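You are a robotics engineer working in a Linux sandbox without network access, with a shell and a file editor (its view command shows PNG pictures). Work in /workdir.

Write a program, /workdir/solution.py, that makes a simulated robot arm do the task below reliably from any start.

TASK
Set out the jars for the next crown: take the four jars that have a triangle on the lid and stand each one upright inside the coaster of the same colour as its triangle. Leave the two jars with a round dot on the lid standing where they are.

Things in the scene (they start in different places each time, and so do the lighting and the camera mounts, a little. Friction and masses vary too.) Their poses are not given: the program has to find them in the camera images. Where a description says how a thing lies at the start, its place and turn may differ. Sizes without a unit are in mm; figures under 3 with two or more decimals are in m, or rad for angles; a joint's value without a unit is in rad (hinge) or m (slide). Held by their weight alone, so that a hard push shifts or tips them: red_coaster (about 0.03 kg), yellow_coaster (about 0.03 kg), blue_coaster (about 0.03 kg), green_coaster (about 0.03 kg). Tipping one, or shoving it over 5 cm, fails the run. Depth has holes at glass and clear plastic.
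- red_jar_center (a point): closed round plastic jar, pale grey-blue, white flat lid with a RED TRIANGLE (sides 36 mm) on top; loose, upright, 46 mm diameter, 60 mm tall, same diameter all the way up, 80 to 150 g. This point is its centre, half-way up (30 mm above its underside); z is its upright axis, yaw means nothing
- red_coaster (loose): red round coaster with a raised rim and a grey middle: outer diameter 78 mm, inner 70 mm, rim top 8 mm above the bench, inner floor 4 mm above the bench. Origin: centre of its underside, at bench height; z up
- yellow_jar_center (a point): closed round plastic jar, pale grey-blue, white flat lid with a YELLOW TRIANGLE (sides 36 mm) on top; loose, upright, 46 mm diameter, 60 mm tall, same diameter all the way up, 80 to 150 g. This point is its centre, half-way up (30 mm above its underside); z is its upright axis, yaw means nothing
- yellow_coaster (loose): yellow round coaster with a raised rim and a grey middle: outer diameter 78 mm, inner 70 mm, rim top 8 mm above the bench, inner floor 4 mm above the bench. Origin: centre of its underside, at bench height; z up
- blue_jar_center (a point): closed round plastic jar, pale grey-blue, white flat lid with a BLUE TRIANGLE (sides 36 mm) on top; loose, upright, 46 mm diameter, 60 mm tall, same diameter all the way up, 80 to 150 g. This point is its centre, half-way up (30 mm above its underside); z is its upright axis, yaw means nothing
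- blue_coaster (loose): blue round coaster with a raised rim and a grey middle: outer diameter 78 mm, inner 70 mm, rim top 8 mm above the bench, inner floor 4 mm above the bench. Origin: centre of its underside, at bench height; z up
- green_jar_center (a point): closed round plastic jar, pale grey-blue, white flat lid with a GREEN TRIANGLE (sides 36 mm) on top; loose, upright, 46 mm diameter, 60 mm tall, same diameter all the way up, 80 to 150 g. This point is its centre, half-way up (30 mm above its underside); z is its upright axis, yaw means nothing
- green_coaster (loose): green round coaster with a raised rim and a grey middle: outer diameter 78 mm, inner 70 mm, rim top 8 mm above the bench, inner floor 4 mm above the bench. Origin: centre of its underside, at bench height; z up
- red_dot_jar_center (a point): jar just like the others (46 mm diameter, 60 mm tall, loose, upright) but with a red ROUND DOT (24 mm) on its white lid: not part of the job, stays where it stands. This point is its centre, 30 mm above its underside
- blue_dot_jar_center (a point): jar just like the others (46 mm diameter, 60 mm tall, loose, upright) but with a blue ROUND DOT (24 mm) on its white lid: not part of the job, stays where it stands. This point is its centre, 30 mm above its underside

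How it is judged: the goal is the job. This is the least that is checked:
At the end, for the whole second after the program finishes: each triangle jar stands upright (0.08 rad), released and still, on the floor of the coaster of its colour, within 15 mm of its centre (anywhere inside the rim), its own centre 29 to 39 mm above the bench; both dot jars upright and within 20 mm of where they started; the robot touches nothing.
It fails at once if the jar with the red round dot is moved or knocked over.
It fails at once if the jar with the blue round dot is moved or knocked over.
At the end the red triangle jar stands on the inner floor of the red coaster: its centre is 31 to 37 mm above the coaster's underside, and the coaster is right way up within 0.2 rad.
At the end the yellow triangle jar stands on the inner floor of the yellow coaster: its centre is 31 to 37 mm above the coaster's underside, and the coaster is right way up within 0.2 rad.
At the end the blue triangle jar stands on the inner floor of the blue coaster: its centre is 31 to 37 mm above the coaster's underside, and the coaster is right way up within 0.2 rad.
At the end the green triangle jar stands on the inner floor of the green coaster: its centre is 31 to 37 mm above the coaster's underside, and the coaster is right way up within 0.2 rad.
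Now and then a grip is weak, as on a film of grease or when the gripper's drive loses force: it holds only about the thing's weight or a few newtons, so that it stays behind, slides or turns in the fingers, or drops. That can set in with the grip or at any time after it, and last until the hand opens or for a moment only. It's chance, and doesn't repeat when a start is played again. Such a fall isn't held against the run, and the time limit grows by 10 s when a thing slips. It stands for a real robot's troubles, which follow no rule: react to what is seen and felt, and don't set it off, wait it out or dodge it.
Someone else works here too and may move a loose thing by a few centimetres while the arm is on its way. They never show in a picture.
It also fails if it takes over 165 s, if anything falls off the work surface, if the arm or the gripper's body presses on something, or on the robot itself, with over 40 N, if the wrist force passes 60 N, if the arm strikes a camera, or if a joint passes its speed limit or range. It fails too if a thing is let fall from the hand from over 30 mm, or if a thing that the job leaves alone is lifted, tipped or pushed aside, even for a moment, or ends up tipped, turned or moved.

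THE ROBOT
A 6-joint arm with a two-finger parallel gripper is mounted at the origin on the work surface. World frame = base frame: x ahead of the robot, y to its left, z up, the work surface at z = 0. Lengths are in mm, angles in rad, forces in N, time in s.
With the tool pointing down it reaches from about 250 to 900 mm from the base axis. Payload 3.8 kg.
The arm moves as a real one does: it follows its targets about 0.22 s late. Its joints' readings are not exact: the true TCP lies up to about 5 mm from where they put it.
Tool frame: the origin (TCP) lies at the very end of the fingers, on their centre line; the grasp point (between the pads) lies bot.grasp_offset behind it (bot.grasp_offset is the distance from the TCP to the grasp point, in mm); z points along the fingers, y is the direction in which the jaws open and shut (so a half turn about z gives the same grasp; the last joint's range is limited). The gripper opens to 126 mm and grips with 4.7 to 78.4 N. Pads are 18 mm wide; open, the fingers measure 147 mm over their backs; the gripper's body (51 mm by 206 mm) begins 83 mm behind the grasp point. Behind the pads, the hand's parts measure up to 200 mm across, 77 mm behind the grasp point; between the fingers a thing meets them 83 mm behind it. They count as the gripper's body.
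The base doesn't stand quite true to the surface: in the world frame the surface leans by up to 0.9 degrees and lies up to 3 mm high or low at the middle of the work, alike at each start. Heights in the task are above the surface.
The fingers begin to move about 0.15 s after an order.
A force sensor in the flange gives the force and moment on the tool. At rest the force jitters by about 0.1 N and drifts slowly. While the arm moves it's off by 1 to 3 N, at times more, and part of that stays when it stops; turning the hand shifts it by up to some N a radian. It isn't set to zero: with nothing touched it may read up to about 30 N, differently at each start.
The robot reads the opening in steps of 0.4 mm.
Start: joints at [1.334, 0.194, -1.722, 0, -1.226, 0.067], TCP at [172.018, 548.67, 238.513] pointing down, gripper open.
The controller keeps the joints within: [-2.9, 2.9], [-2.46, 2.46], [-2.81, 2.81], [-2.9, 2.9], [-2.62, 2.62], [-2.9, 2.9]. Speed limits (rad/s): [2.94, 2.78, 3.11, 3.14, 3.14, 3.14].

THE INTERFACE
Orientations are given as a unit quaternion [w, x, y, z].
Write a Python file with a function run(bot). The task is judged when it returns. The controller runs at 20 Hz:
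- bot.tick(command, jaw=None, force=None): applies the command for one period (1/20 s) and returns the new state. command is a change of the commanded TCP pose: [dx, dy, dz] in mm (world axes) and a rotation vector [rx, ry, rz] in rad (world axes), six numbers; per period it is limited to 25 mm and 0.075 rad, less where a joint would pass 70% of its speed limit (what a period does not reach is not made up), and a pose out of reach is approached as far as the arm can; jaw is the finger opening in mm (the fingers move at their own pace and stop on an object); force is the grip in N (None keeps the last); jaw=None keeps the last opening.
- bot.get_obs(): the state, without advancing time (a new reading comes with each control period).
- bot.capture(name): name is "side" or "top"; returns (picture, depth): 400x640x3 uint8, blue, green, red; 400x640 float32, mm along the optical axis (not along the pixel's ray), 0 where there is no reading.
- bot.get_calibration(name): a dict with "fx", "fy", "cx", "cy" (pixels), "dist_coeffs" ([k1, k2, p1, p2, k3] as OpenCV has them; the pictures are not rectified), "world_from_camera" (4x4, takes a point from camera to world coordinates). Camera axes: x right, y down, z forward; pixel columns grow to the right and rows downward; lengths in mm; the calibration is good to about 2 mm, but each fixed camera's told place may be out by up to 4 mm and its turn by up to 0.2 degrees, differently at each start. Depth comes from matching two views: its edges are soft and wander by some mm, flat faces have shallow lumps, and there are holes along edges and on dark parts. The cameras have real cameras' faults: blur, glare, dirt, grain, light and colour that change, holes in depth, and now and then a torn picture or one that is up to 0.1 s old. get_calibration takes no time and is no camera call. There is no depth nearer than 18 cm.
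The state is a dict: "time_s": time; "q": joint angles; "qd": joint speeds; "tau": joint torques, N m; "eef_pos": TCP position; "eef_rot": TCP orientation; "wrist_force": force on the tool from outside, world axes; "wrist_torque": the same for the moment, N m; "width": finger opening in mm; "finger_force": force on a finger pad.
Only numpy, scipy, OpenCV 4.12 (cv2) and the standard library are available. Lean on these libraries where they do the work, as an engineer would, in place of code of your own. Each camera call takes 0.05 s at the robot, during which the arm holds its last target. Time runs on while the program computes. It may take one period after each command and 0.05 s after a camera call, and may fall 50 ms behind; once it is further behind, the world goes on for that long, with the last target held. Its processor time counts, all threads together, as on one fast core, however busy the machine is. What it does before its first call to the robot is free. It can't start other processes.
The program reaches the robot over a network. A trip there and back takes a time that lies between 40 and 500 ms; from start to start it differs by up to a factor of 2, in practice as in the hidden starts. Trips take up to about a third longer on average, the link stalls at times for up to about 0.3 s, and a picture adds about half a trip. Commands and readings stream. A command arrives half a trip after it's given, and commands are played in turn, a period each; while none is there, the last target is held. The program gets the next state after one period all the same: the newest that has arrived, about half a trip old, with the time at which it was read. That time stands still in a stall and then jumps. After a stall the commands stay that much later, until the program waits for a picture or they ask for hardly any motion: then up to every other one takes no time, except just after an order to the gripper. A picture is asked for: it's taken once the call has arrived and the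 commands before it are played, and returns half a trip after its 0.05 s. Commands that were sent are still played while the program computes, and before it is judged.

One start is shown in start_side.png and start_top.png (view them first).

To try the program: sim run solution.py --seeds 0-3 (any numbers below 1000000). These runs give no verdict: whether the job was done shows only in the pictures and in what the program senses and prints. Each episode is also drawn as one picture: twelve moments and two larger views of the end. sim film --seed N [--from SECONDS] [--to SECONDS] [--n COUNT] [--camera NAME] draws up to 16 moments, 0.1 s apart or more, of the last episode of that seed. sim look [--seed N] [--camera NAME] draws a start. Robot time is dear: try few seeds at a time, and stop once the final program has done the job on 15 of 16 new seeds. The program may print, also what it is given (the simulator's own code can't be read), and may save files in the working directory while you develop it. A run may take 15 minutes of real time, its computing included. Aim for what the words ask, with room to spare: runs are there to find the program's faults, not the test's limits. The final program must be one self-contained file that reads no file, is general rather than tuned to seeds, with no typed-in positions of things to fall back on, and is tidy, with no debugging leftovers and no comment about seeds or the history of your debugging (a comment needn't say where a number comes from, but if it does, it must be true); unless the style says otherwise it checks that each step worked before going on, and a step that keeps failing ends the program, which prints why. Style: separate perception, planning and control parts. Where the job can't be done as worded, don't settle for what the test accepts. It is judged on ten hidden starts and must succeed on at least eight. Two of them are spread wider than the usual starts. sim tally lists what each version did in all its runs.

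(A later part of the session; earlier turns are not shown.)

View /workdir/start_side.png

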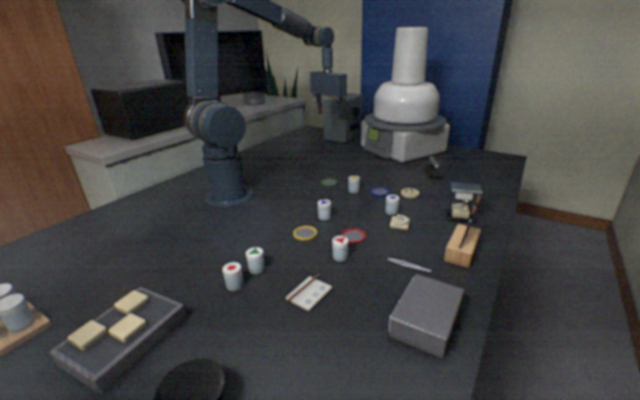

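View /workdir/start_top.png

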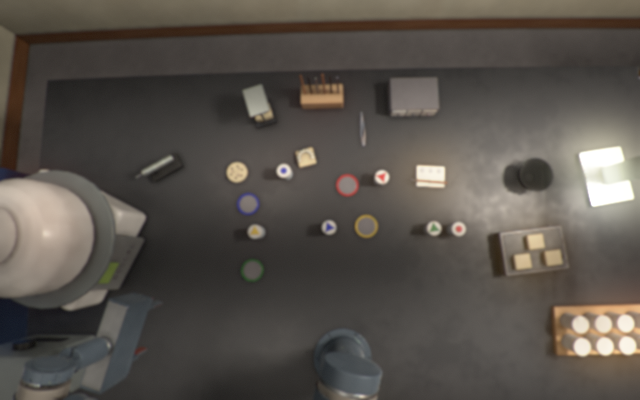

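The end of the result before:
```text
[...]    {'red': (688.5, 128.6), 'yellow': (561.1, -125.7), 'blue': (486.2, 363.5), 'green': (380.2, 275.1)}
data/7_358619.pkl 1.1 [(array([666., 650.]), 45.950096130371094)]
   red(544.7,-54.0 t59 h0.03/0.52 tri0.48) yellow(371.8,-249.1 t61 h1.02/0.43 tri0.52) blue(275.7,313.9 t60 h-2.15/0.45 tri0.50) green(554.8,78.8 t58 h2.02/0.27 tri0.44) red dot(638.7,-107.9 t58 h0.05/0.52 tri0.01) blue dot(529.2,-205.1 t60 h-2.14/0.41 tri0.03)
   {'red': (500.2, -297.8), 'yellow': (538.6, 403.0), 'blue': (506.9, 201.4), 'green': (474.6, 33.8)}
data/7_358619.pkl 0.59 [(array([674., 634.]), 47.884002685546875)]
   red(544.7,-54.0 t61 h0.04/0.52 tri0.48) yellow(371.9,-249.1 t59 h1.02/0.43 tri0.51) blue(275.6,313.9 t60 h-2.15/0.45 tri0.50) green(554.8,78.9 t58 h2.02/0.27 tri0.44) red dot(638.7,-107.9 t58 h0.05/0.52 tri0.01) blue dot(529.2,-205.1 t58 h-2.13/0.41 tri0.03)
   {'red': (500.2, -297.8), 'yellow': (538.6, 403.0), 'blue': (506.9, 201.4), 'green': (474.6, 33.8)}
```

```bash
cd /workdir; cat > p_ctrl.py <<'E'


# ---------------------------------------------------------------------------------------------
# Control
# ---------------------------------------------------------------------------------------------

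PERIOD = 0.05
TURN_SPEED = 1.1        # peak, rad/s
ACCELERATION = 900.0    # peak, mm/s^2


class Arm:
    """Streams smooth motions and keeps track of the commanded pose."""

    def __init__(self, bot):
        self.bot = bot
        self.state = bot.get_obs()
        self._adopt_reading()

    def _adopt_reading(self):
        self.pos = np.array(self.state["eef_pos"], float)
        self.rot = Rotation.from_quat(self.state["eef_rot"], scalar_first=True)

    @property
    def time(self):
        return self.state["time_s"]

    @property
    def width(self):
        return self.state["width"]

    @property
    def force(self):
        return np.asarray(self.state["wrist_force"])

    def step(self, pos=None, rot=None, jaw=None, force=None):
        pos, rot = self.pos if pos is None else pos, self.rot if rot is None else rot
        command = np.r_[pos - self.pos, (rot * self.rot.inv()).as_rotvec()]
        self.state = self.bot.tick(command, jaw=jaw, force=force)
        self.pos, self.rot = np.array(pos, float), rot

    def wait(self, seconds):
        """Hold still until the readings have advanced by this long."""
        end = self.time + seconds
        while self.time < end:
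            self.step()

    def follow(self, points, rot=None, speed=400.0, stop=None):
        """Move along a polyline while turning to rot; returns False if stop() cut it short."""
        points = np.vstack([self.pos, points])
        rot = self.rot if rot is None else rot
        lengths = np.r_[0, np.cumsum(distance(points[1:], points[:-1]) + 1e-6)]
        turn = Slerp([0, 1], Rotation.concatenate([self.rot, rot]))
        angle = (rot * self.rot.inv()).magnitude()
        rate = min(speed / lengths[-1], TURN_SPEED / max(angle, 1e-6))
        ramp = max(min(rate * lengths[-1], np.sqrt(lengths[-1] * ACCELERATION)) / ACCELERATION,
                   min(angle, 0.3))
        ticks = [int(np.ceil(t / PERIOD)) for t in (max(1 / rate, ramp), ramp)]
        progress = np.cumsum(np.convolve(np.ones(ticks[0]), np.ones(ticks[1])))
        for share in progress / progress[-1]:
            self.step([np.interp(share * lengths[-1], lengths, p) for p in points.T], turn(share))
            if stop and stop():
                return False
        return True

    def settle(self):
        """Wait until the readings show the arm at rest where it was sent, or as near as it gets."""
        start = self.time
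        while True:
            self.step()
            turned = Rotation.from_quat(self.state["eef_rot"], scalar_first=True) * self.rot.inv()
            arrived = distance(self.state["eef_pos"], self.pos) < 2.5 and turned.magnitude() < 0.01
            still = np.abs(self.state["qd"]).max() < 0.015
            if (still and (arrived or self.time > start + 1.3)) or self.time > start + 3:
                break
        self._adopt_reading()

    def arrive(self, pos, rot):
        """Take out what the last motion left between the readings and a pose."""
        for _ in range(3):
            self.settle()
            miss, twist = distance(self.pos, pos), (rot * self.rot.inv()).magnitude()
            self.follow([pos], rot, speed=150.0)
            if miss < 5 and twist < 0.03:
                return True
        return False
E
cat > rec.py <<'E'
import pickle,time,numpy as np
class Rec:
    def __init__(s,bot): s.b=bot;s.grasp_offset=bot.grasp_offset;s.log=[];s.caps=[];s.cal={n:bot.get_calibration(n) for n in('top','side')};s.notes=[]
    def get_obs(s): return s.b.get_obs()
    def get_calibration(s,n): return s.b.get_calibration(n)
    def capture(s,n):
        r=s.b.capture(n);s.caps.append((n,s.b.get_obs()['time_s'],r[0],r[1].astype(np.float16)));return r
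    def tick(s,c,jaw=None,force=None):
        o=s.b.tick(c,jaw=jaw,force=force);s.log.append((np.array(c),jaw,force,o));return o
    def save(s):
        k='%d'%int(s.cal['top']['world_from_camera'][0][3]*1000)
        pickle.dump(dict(log=s.log,caps=s.caps,cal=s.cal),open('/workdir/runs/%s.pkl'%k,'wb'));print('saved',k)
E
mkdir -p runs; cat p_perc.py p_ctrl.py rec.py > e1.py; cat >> e1.py <<'E'
def down(yaw): return Rotation.from_euler('xz',[np.pi,yaw])
def run(bot):
    bot=Rec(bot);a=Arm(bot);P=Perception(bot);s=P.survey(a.pos)
    j=s.jars['yellow'].xy;z=P.bench_z(j);print(j,z)
    R=down(0)
    a.follow([[*j,z+110]],R);print(a.time);print(a.arrive([*j,z+110],R),a.time)
    a.step(jaw=100);bot.capture('top');bot.capture('side')
    a.follow([[*j,z+27]],speed=80);a.settle();bot.capture('side');bot.capture('top')
    def trace(n,lab):
        print(lab)
        for i in range(n):
            a.step();o=a.state;print('  %.2f w%.1f ff%.1f'%(a.time,a.width,o['finger_force']),(a.force-f0).round(1),(o['wrist_torque']-t0).round(3),o['eef_pos'].round(1))
    f0=a.force.copy();t0=a.state['wrist_torque'].copy()
    a.step(jaw=20,force=10);trace(26,'close')
    a.follow([[*j,z+60]],speed=80);a.settle();trace(3,'lifted')
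    a.follow([[*j,z+33]],speed=80);a.settle()
    for i in range(22):
        a.step(a.pos-[0,0,.6]);print('  %.2f cmd%.1f z%.1f'%(a.time,a.pos[2]-z,a.state['eef_pos'][2]-z),(a.force-f0).round(1))
    trace(14,'pressed')
    a.step(jaw=80);trace(14,'open')
    a.follow([[*j,z+110]],speed=200);L=[280,0,130];a.follow([L]);a.settle();s=P.survey(a.pos);print(j,s.jars['yellow'].xy,len(s.jars),len(s.coasters))
    bot.save()
E
sim run e1.py --seeds 0 --film; ls pics
```

```text
seed 0: ran (18.11 s, 0.77 s of it while the program computed)
  peaks (forces smoothed over 0.04 s; joint_speed as a share of its limit): {'wrist_N': 22.4, 'joint_speed': 0.32}
  printed:
    [485.08930802 -14.44776902] -1.1493929138988759
    3.7417
    True 4.5417
    close
      7.27 w100.2 ff0.0 [-0.2  0.1  0.3] [ 0.001 -0.018  0.001] [486.3 -15.5  25.6]
      7.30 w100.2 ff0.0 [ 0.2 -0.1  0.1] [-0.011  0.008  0.011] [486.1 -15.5  25.5]
      7.38 w100.2 ff0.0 [ 0.7 -0.1  0. ] [-0.006  0.009  0.002] [485.7 -15.5  25.3]
      7.41 w100.2 ff0.0 [-0.1 -0.4  0.3] [-0.021 -0.002 -0.005] [485.6 -15.5  25.3]
      7.47 w96.2 ff0.0 [ 0.4 -0.3 -0.2] [-0.024 -0.009  0.002] [485.5 -15.5  25.2]
      7.53 w87.9 ff0.0 [ 0.3 -0.4 -0.1] [-0.012 -0.01   0.007] [485.5 -15.5  25.2]
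      7.57 w79.2 ff0.0 [ 0.3 -0.4  0.3] [-0.008  0.    -0.003] [485.5 -15.5  25.2]
      7.62 w66.5 ff0.0 [ 0.2 -0.2 -0.3] [-0.025 -0.002  0.001] [485.5 -15.5  25.2]
      7.67 w57.0 ff0.0 [ 0.4 -0.2 -0.4] [-0.023 -0.014  0.009] [485.5 -15.5  25.2]
      7.72 w45.9 ff10.0 [-0.1 -0.7  0.4] [-0.034  0.015  0.043] [485.5 -15.5  25.2]
      7.78 w45.9 ff10.0 [ 0.4 -0.2  0.2] [ 0.005 -0.017 -0.004] [485.5 -15.5  25.2]
      7.82 w45.9 ff10.0 [0.4 0.  0.3] [-0.016 -0.013  0.003] [485.5 -15.5  25.2]
      7.86 w45.9 ff10.0 [ 0.2 -0.4  0.2] [-0.016 -0.007  0.004] [485.5 -15.5  25.2]
      7.92 w45.9 ff10.0 [0.2 0.1 0.2] [-0.016 -0.006  0.005] [485.5 -15.5  25.2]
      7.97 w45.9 ff10.0 [ 0.2 -0.4  0.1] [-0.014 -0.011  0.006] [485.5 -15.5  25.2]
      8.03 w45.9 ff10.0 [ 0.4 -0.6  0.4] [-0.02   0.001  0.011] [485.5 -15.5  25.2]
      8.07 w45.9 ff10.0 [ 0.3 -0.3  0.3] [-0.008 -0.003 -0.003] [485.5 -15.5  25.2]
      8.11 w45.9 ff10.0 [ 0.6 -0.4  0. ] [-0.009 -0.01  -0.008] [485.5 -15.5  25.2]
      8.18 w45.9 ff10.0 [ 0.6 -0.1  0.3] [-0.017 -0.005 -0.004] [485.5 -15.5  25.2]
      8.22 w45.9 ff10.0 [ 0.3 -0.4  0.4] [-0.013 -0.002 -0.001] [485.5 -15.5  25.2]
      8.28 w45.9 ff10.0 [ 0.6 -0.1  0. ] [-0.008 -0.007  0.001] [485.5 -15.5  25.2]
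      8.32 w45.9 ff10.0 [ 0.4 -0.7  0.2] [-0.012 -0.006 -0.002] [485.5 -15.5  25.2]
      8.38 w45.9 ff10.0 [ 0.6 -0.2 -0.4] [-0.02   0.    -0.005] [485.5 -15.5  25.2]
      8.43 w45.9 ff10.0 [ 0.6 -0.4  0. ] [-0.027 -0.009 -0.013] [485.5 -15.5  25.2]
      8.47 w45.9 ff10.0 [ 0.4 -0.3  0.5] [ 0.002 -0.008  0.003] [485.5 -15.5  25.2]
      8.52 w45.9 ff10.0 [ 0.2 -0.4 -0. ] [-0.017 -0.015 -0.009] [485.5 -15.5  25.2]
    lifted
      9.61 w45.9 ff10.0 [ 0.5 -0.5 -1.2] [-0.027  0.007  0.003] [484.3 -15.6  57.3]
      9.66 w45.9 ff10.0 [ 0.3 -0.8 -1.3] [-0.024 -0.008 -0.004] [484.3 -15.6  57.3]
      9.72 w45.9 ff10.0 [ 0.1 -0.5 -1.5] [-0.031  0.01  -0.011] [484.4 -15.6  57.4]
      10.72 cmd34.1 z34.7 [ 0.5 -0.2 -0.2]
      10.77 cmd33.5 z34.6 [ 0.3 -0.  -0.2]
      10.82 cmd32.9 z34.6 [ 0.3 -0.2 -0.5]
      10.86 cmd32.3 z34.5 [ 0.5 -0.2 -0.3]
      10.93 cmd31.7 z34.4 [ 0.3 -0.2 -0.4]
      10.97 cmd31.1 z34.1 [ 0.5 -0.6 -0.3]
      11.03 cmd30.5 z33.6 [ 0.4 -0.2 -0.4]
      11.06 cmd29.9 z33.2 [ 0.7 -0.6 -0.5]
      11.09 cmd29.3 z32.8 [ 0.4 -0.2 -0.6]
      11.16 cmd28.7 z32.0 [-0.2 -0.2 -0.7]
      11.22 cmd28.1 z31.2 [ 0.4 -0.4 -0.6]
      11.28 cmd27.5 z30.6 [-0.4 -0.3 -0.8]
      11.32 cmd26.9 z30.1 [-0.3 -0.4 -0.9]
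      11.38 cmd26.3 z29.5 [-0.  -0.8 -1. ]
      11.39 cmd25.7 z29.3 [ 0.1 -0.4 -0.4]
      11.47 cmd25.1 z28.3 [ 0.3 -0.3 -1.3]
      11.52 cmd24.5 z27.8 [ 0.2 -0.2 -0.7]
      11.56 cmd23.9 z27.3 [ 0.1 -0.4 -0.4]
      11.62 cmd23.3 z26.7 [-0.  -0.2 -0.8]
      11.67 cmd22.7 z26.3 [-4.1 -0.2 19.4]
      11.72 cmd22.1 z26.0 [-2.3  0.2 20.8]
      11.78 cmd21.5 z25.7 [-2.7 -0.  20.9]
    pressed
      11.82 w45.9 ff10.0 [-2.8 -0.1 21.2] [0.065 0.701 0.003] [485.9 -13.4  24.1]
      11.88 w45.9 ff10.0 [-2.9 -0.6 20.8] [0.004 0.636 0.01 ] [486.1 -13.3  23.6]
      11.93 w45.9 ff10.0 [-2.6 -0.8 21.3] [-0.032  0.599  0.001] [486.3 -13.3  23.1]
      11.97 w45.9 ff10.0 [-1.9 -1.3 20.6] [-0.109  0.545 -0.011] [486.5 -13.3  22.6]
      12.01 w45.9 ff10.0 [-1.8 -1.4 20.4] [-0.104  0.506 -0.006] [486.6 -13.3  22.2]
      12.07 w45.9 ff10.0 [-1.2 -0.9 20.6] [-0.024  0.43  -0.001] [486.8 -13.3  21.7]
      12.10 w45.9 ff10.0 [-1.9  2.9 20.8] [0.801 0.48  0.018] [486.8 -13.4  21.5]
      12.18 w45.9 ff10.0 [-1.6  2.4 19.7] [ 0.704  0.425 -0.002] [486.9 -13.4  21.2]
      12.21 w45.9 ff10.0 [-1.6  2.8 21.1] [ 0.791  0.314 -0.003] [486.9 -13.4  21.2]
      12.28 w45.9 ff10.0 [-0.8  2.7 21.8] [ 0.81   0.286 -0.016] [486.9 -13.4  21.1]
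      12.32 w45.9 ff10.0 [-0.9  3.  22. ] [0.805 0.299 0.001] [486.9 -13.4  21.1]
      12.38 w45.9 ff10.0 [-1.   3.3 21.9] [ 0.799  0.304 -0.01 ] [486.9 -13.4  21.1]
      12.41 w45.9 ff10.0 [-1.2  3.1 22.1] [0.81  0.298 0.002] [486.9 -13.4  21.1]
      12.46 w45.9 ff10.0 [-1.2  3.2 22.1] [ 0.817  0.305 -0.012] [486.9 -13.4  21.1]
    open
      12.57 w45.9 ff10.0 [-0.9  2.9 22.6] [0.811 0.29  0.012] [486.9 -13.4  21.1]
      12.62 w45.9 ff10.0 [-0.8  3.  22.4] [ 0.81   0.294 -0.005] [486.9 -13.4  21.1]
      12.68 w45.9 ff10.0 [-1.   3.  22.2] [0.817 0.288 0.002] [486.9 -13.4  21.1]
      12.72 w45.9 ff10.0 [-1.1  3.3 21.9] [ 0.803  0.297 -0.008] [486.9 -13.4  21.1]
      12.78 w47.5 ff0.0 [-0.2 -0.5 -1.5] [-0.044  0.032  0.006] [486.7 -13.4  20.7]
      12.81 w51.9 ff0.0 [2.3 0.5 1.2] [-0.001 -0.131 -0.009] [486.8 -13.4  20.5]
      12.86 w61.4 ff0.0 [ 0.5 -0.4  0.1] [-0.01  -0.014 -0.001] [486.1 -13.4  19.9]
      12.92 w72.9 ff0.0 [ 0.3 -0.6 -0. ] [-0.023 -0.007  0.008] [485.5 -13.4  19.5]
      12.97 w78.0 ff0.0 [ 0.6 -0.3  0.1] [-0.018 -0.003 -0.004] [485.3 -13.5  19.3]
      13.02 w79.2 ff0.0 [ 0.9 -0.4  0.3] [-0.023 -0.002 -0.007] [485.3 -13.5  19.2]
      13.07 w79.6 ff0.0 [ 0.8 -0.5 -0.1] [-0.022 -0.016 -0.006] [485.3 -13.5  19.2]
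      13.11 w80.0 ff0.0 [ 0.7 -0.4  0.1] [-0.019 -0.013 -0.006] [485.3 -13.5  19.2]
      13.16 w80.0 ff0.0 [ 0.5 -0.7  0.3] [-0.019 -0.005  0.001] [485.3 -13.5  19.2]
      13.22 w80.0 ff0.0 [ 0.4 -0.8  0.4] [-0.019 -0.007 -0.008] [485.3 -13.5  19.2]
    [485.08930802 -14.44776902] [485.25593445 -10.66813678] 6 4
    saved 376434
seed 0 drawn, picture: /workdir/pics/film_9_0.png
1 run
all.png
film_9_0.png
h.png
lids.png
sides.png
z.png
```

View /workdir/pics/film_9_0.png

```bash
cd /workdir; cat > v3.py <<'E'
import pickle,cv2,numpy as np
d=pickle.load(open('runs/376434.pkl','rb'))
c=d['caps'];print([(x[0],x[1]) for x in c])
up=lambda a:cv2.resize(a,(960,600),interpolation=cv2.INTER_CUBIC)
cv2.imwrite('pics/a.png',np.vstack([np.hstack([up(c[6][2]),up(c[7][2][100:300,180:500])]),np.hstack([up(c[10][2]),up(c[8][2][100:300,180:500])])]))
for l in d['log'][30:125:2]: print(l[3]['time_s'],l[3]['eef_pos'].round(1),l[3]['q'].round(3),np.abs(l[3]['qd']).max().round(3))
E
python3 v3.py
```

View /workdir/pics/a.png

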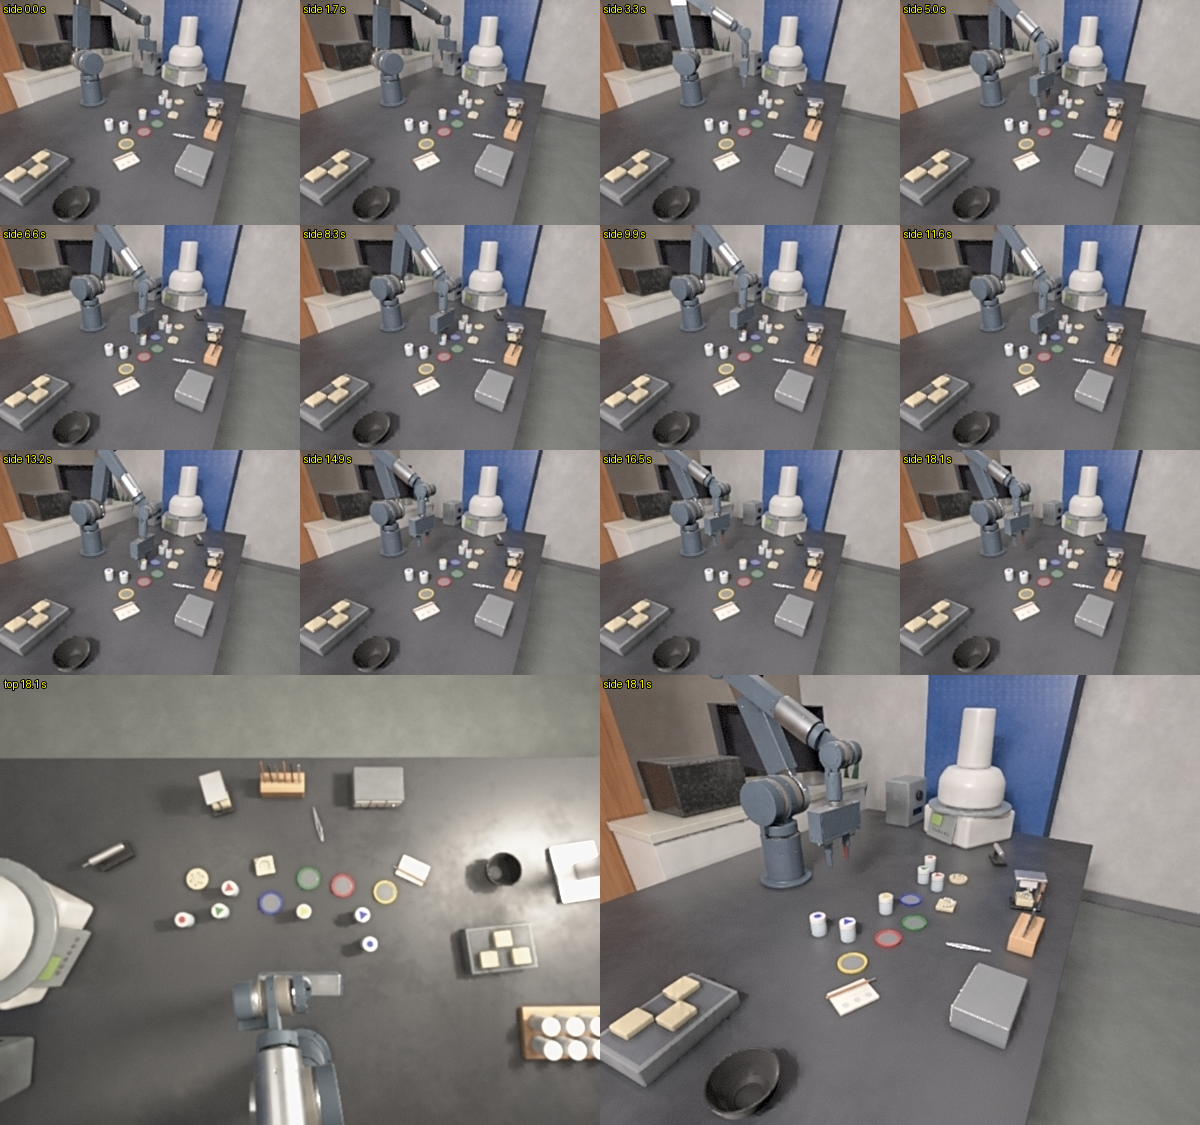

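```text
[('top', 0.2333), ('top', 0.475), ('top', 0.6917), ('side', 0.975), ('side', 1.2083), ('side', 1.4), ('top', 4.85), ('side', 5.0667), ('side', 6.9333), ('top', 7.1667), ('top', 15.7), ('top', 15.9167), ('top', 16.1583), ('side', 16.3917)]
3.2417 [360.6 213.6 163. ] [ 0.627 -0.067 -2.16   0.    -1.044  0.118] 0.922
3.3417 [380.3 180.3 157.4] [ 0.535 -0.059 -2.166  0.    -1.026  0.103] 0.927
3.45 [399.7 143.  148.4] [ 0.435 -0.038 -2.166  0.    -1.006  0.086] 0.914
3.5417 [413.7 110.8 139. ] [ 0.352 -0.012 -2.162  0.    -0.989  0.074] 0.89
3.65 [433.1  74.9 130.5] [ 0.259  0.026 -2.144  0.    -0.971  0.064] 0.806
3.7417 [448.6  47.5 124.6] [ 0.191  0.059 -2.124  0.    -0.958  0.058] 0.673
3.85 [462.7  20.8 118.6] [ 0.128  0.093 -2.101  0.    -0.947  0.055] 0.482
3.9333 [470.4   5.7 115. ] [ 0.094  0.113 -2.087  0.    -0.941  0.054] 0.336
4.0417 [477.   -6.2 112.2] [ 0.068  0.131 -2.074  0.    -0.937  0.053] 0.154
4.15 [481.2 -10.7 111.2] [ 0.058  0.14  -2.066  0.    -0.934  0.053] 0.059
4.2417 [483.1 -11.9 110.8] [ 0.055  0.144 -2.062  0.    -0.933  0.052] 0.031
4.3417 [484.1 -12.4 110.5] [ 0.054  0.146 -2.06   0.    -0.933  0.052] 0.017
4.45 [484.6 -12.7 110.2] [ 0.053  0.148 -2.059  0.    -0.933  0.052] 0.011
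4.5417 [484.8 -13.  110.1] [ 0.053  0.148 -2.059  0.    -0.932  0.052] 0.007
5.1167 [485.9 -15.5 108.4] [ 0.048  0.155 -2.055  0.    -0.932  0.05 ] 0.001
5.2167 [486.  -15.5 108.5] [ 0.048  0.155 -2.055  0.    -0.932  0.05 ] 0.001
5.3 [486.1 -15.5 108.5] [ 0.048  0.155 -2.055  0.    -0.931  0.049] 0.021
5.4167 [487.9 -15.4 106.6] [ 0.048  0.158 -2.055  0.    -0.924  0.049] 0.099
5.5167 [490.2 -15.3 102.3] [ 0.048  0.167 -2.055  0.    -0.912  0.049] 0.142
5.6083 [490.3 -15.3  95.7] [ 0.048  0.178 -2.059  0.    -0.898  0.049] 0.15
5.7167 [487.9 -15.4  86.2] [ 0.048  0.19  -2.067  0.    -0.882  0.049] 0.16
5.8167 [486.7 -15.5  78. ] [ 0.048  0.202 -2.073  0.    -0.865  0.049] 0.166
5.9167 [486.5 -15.5  70.2] [ 0.048  0.215 -2.078  0.    -0.849  0.049] 0.168
6.0083 [486.4 -15.5  63. ] [ 0.048  0.227 -2.082  0.    -0.833  0.049] 0.17
6.1083 [486.3 -15.5  55.1] [ 0.048  0.24  -2.085  0.    -0.816  0.049] 0.17
6.2083 [486.2 -15.5  47.1] [ 0.048  0.254 -2.089  0.    -0.799  0.049] 0.17
6.3083 [486.2 -15.5  39.2] [ 0.048  0.268 -2.092  0.    -0.782  0.049] 0.168
6.4167 [485.7 -15.5  31.5] [ 0.048  0.281 -2.095  0.    -0.766  0.049] 0.108
6.5083 [485.3 -15.5  27.6] [ 0.048  0.288 -2.097  0.    -0.759  0.049] 0.057
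6.6 [485.6 -15.5  26.3] [ 0.048  0.291 -2.097  0.    -0.755  0.049] 0.027
6.7083 [486.2 -15.5  26.2] [ 0.048  0.291 -2.097  0.    -0.753  0.049] 0.01
7.2667 [486.3 -15.5  25.6] [ 0.048  0.292 -2.097  0.    -0.752  0.049] 0.004
7.375 [485.7 -15.5  25.3] [ 0.048  0.292 -2.098  0.    -0.752  0.049] 0.006
7.475 [485.5 -15.5  25.2] [ 0.048  0.292 -2.098  0.    -0.752  0.049] 0.001
7.5667 [485.5 -15.5  25.2] [ 0.048  0.292 -2.098  0.    -0.752  0.049] 0.001
7.6667 [485.5 -15.5  25.2] [ 0.048  0.292 -2.098  0.    -0.752  0.049] 0.001
7.775 [485.5 -15.5  25.2] [ 0.048  0.292 -2.098  0.    -0.752  0.049] 0.001
7.8583 [485.5 -15.5  25.2] [ 0.048  0.292 -2.098  0.    -0.752  0.049] 0.001
7.975 [485.5 -15.5  25.2] [ 0.048  0.292 -2.098  0.    -0.752  0.049] 0.001
8.0667 [485.5 -15.5  25.2] [ 0.048  0.292 -2.098  0.    -0.752  0.049] 0.0
8.175 [485.5 -15.5  25.2] [ 0.048  0.292 -2.098  0.    -0.752  0.049] 0.001
8.275 [485.5 -15.5  25.2] [ 0.048  0.292 -2.098  0.    -0.752  0.049] 0.001
8.375 [485.5 -15.5  25.2] [ 0.048  0.292 -2.098  0.    -0.752  0.049] 0.002
8.475 [485.5 -15.5  25.2] [ 0.048  0.292 -2.098  0.    -0.752  0.049] 0.001
8.575 [485.5 -15.5  25.2] [ 0.048  0.292 -2.098  0.    -0.752  0.049] 0.001
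8.6583 [485.5 -15.5  25.2] [ 0.048  0.292 -2.098  0.    -0.752  0.049] 0.0
8.775 [485.5 -15.5  25.2] [ 0.048  0.292 -2.098  0.    -0.752  0.049] 0.0
8.875 [485.5 -15.5  25.2] [ 0.048  0.292 -2.098  0.    -0.752  0.049] 0.001
```

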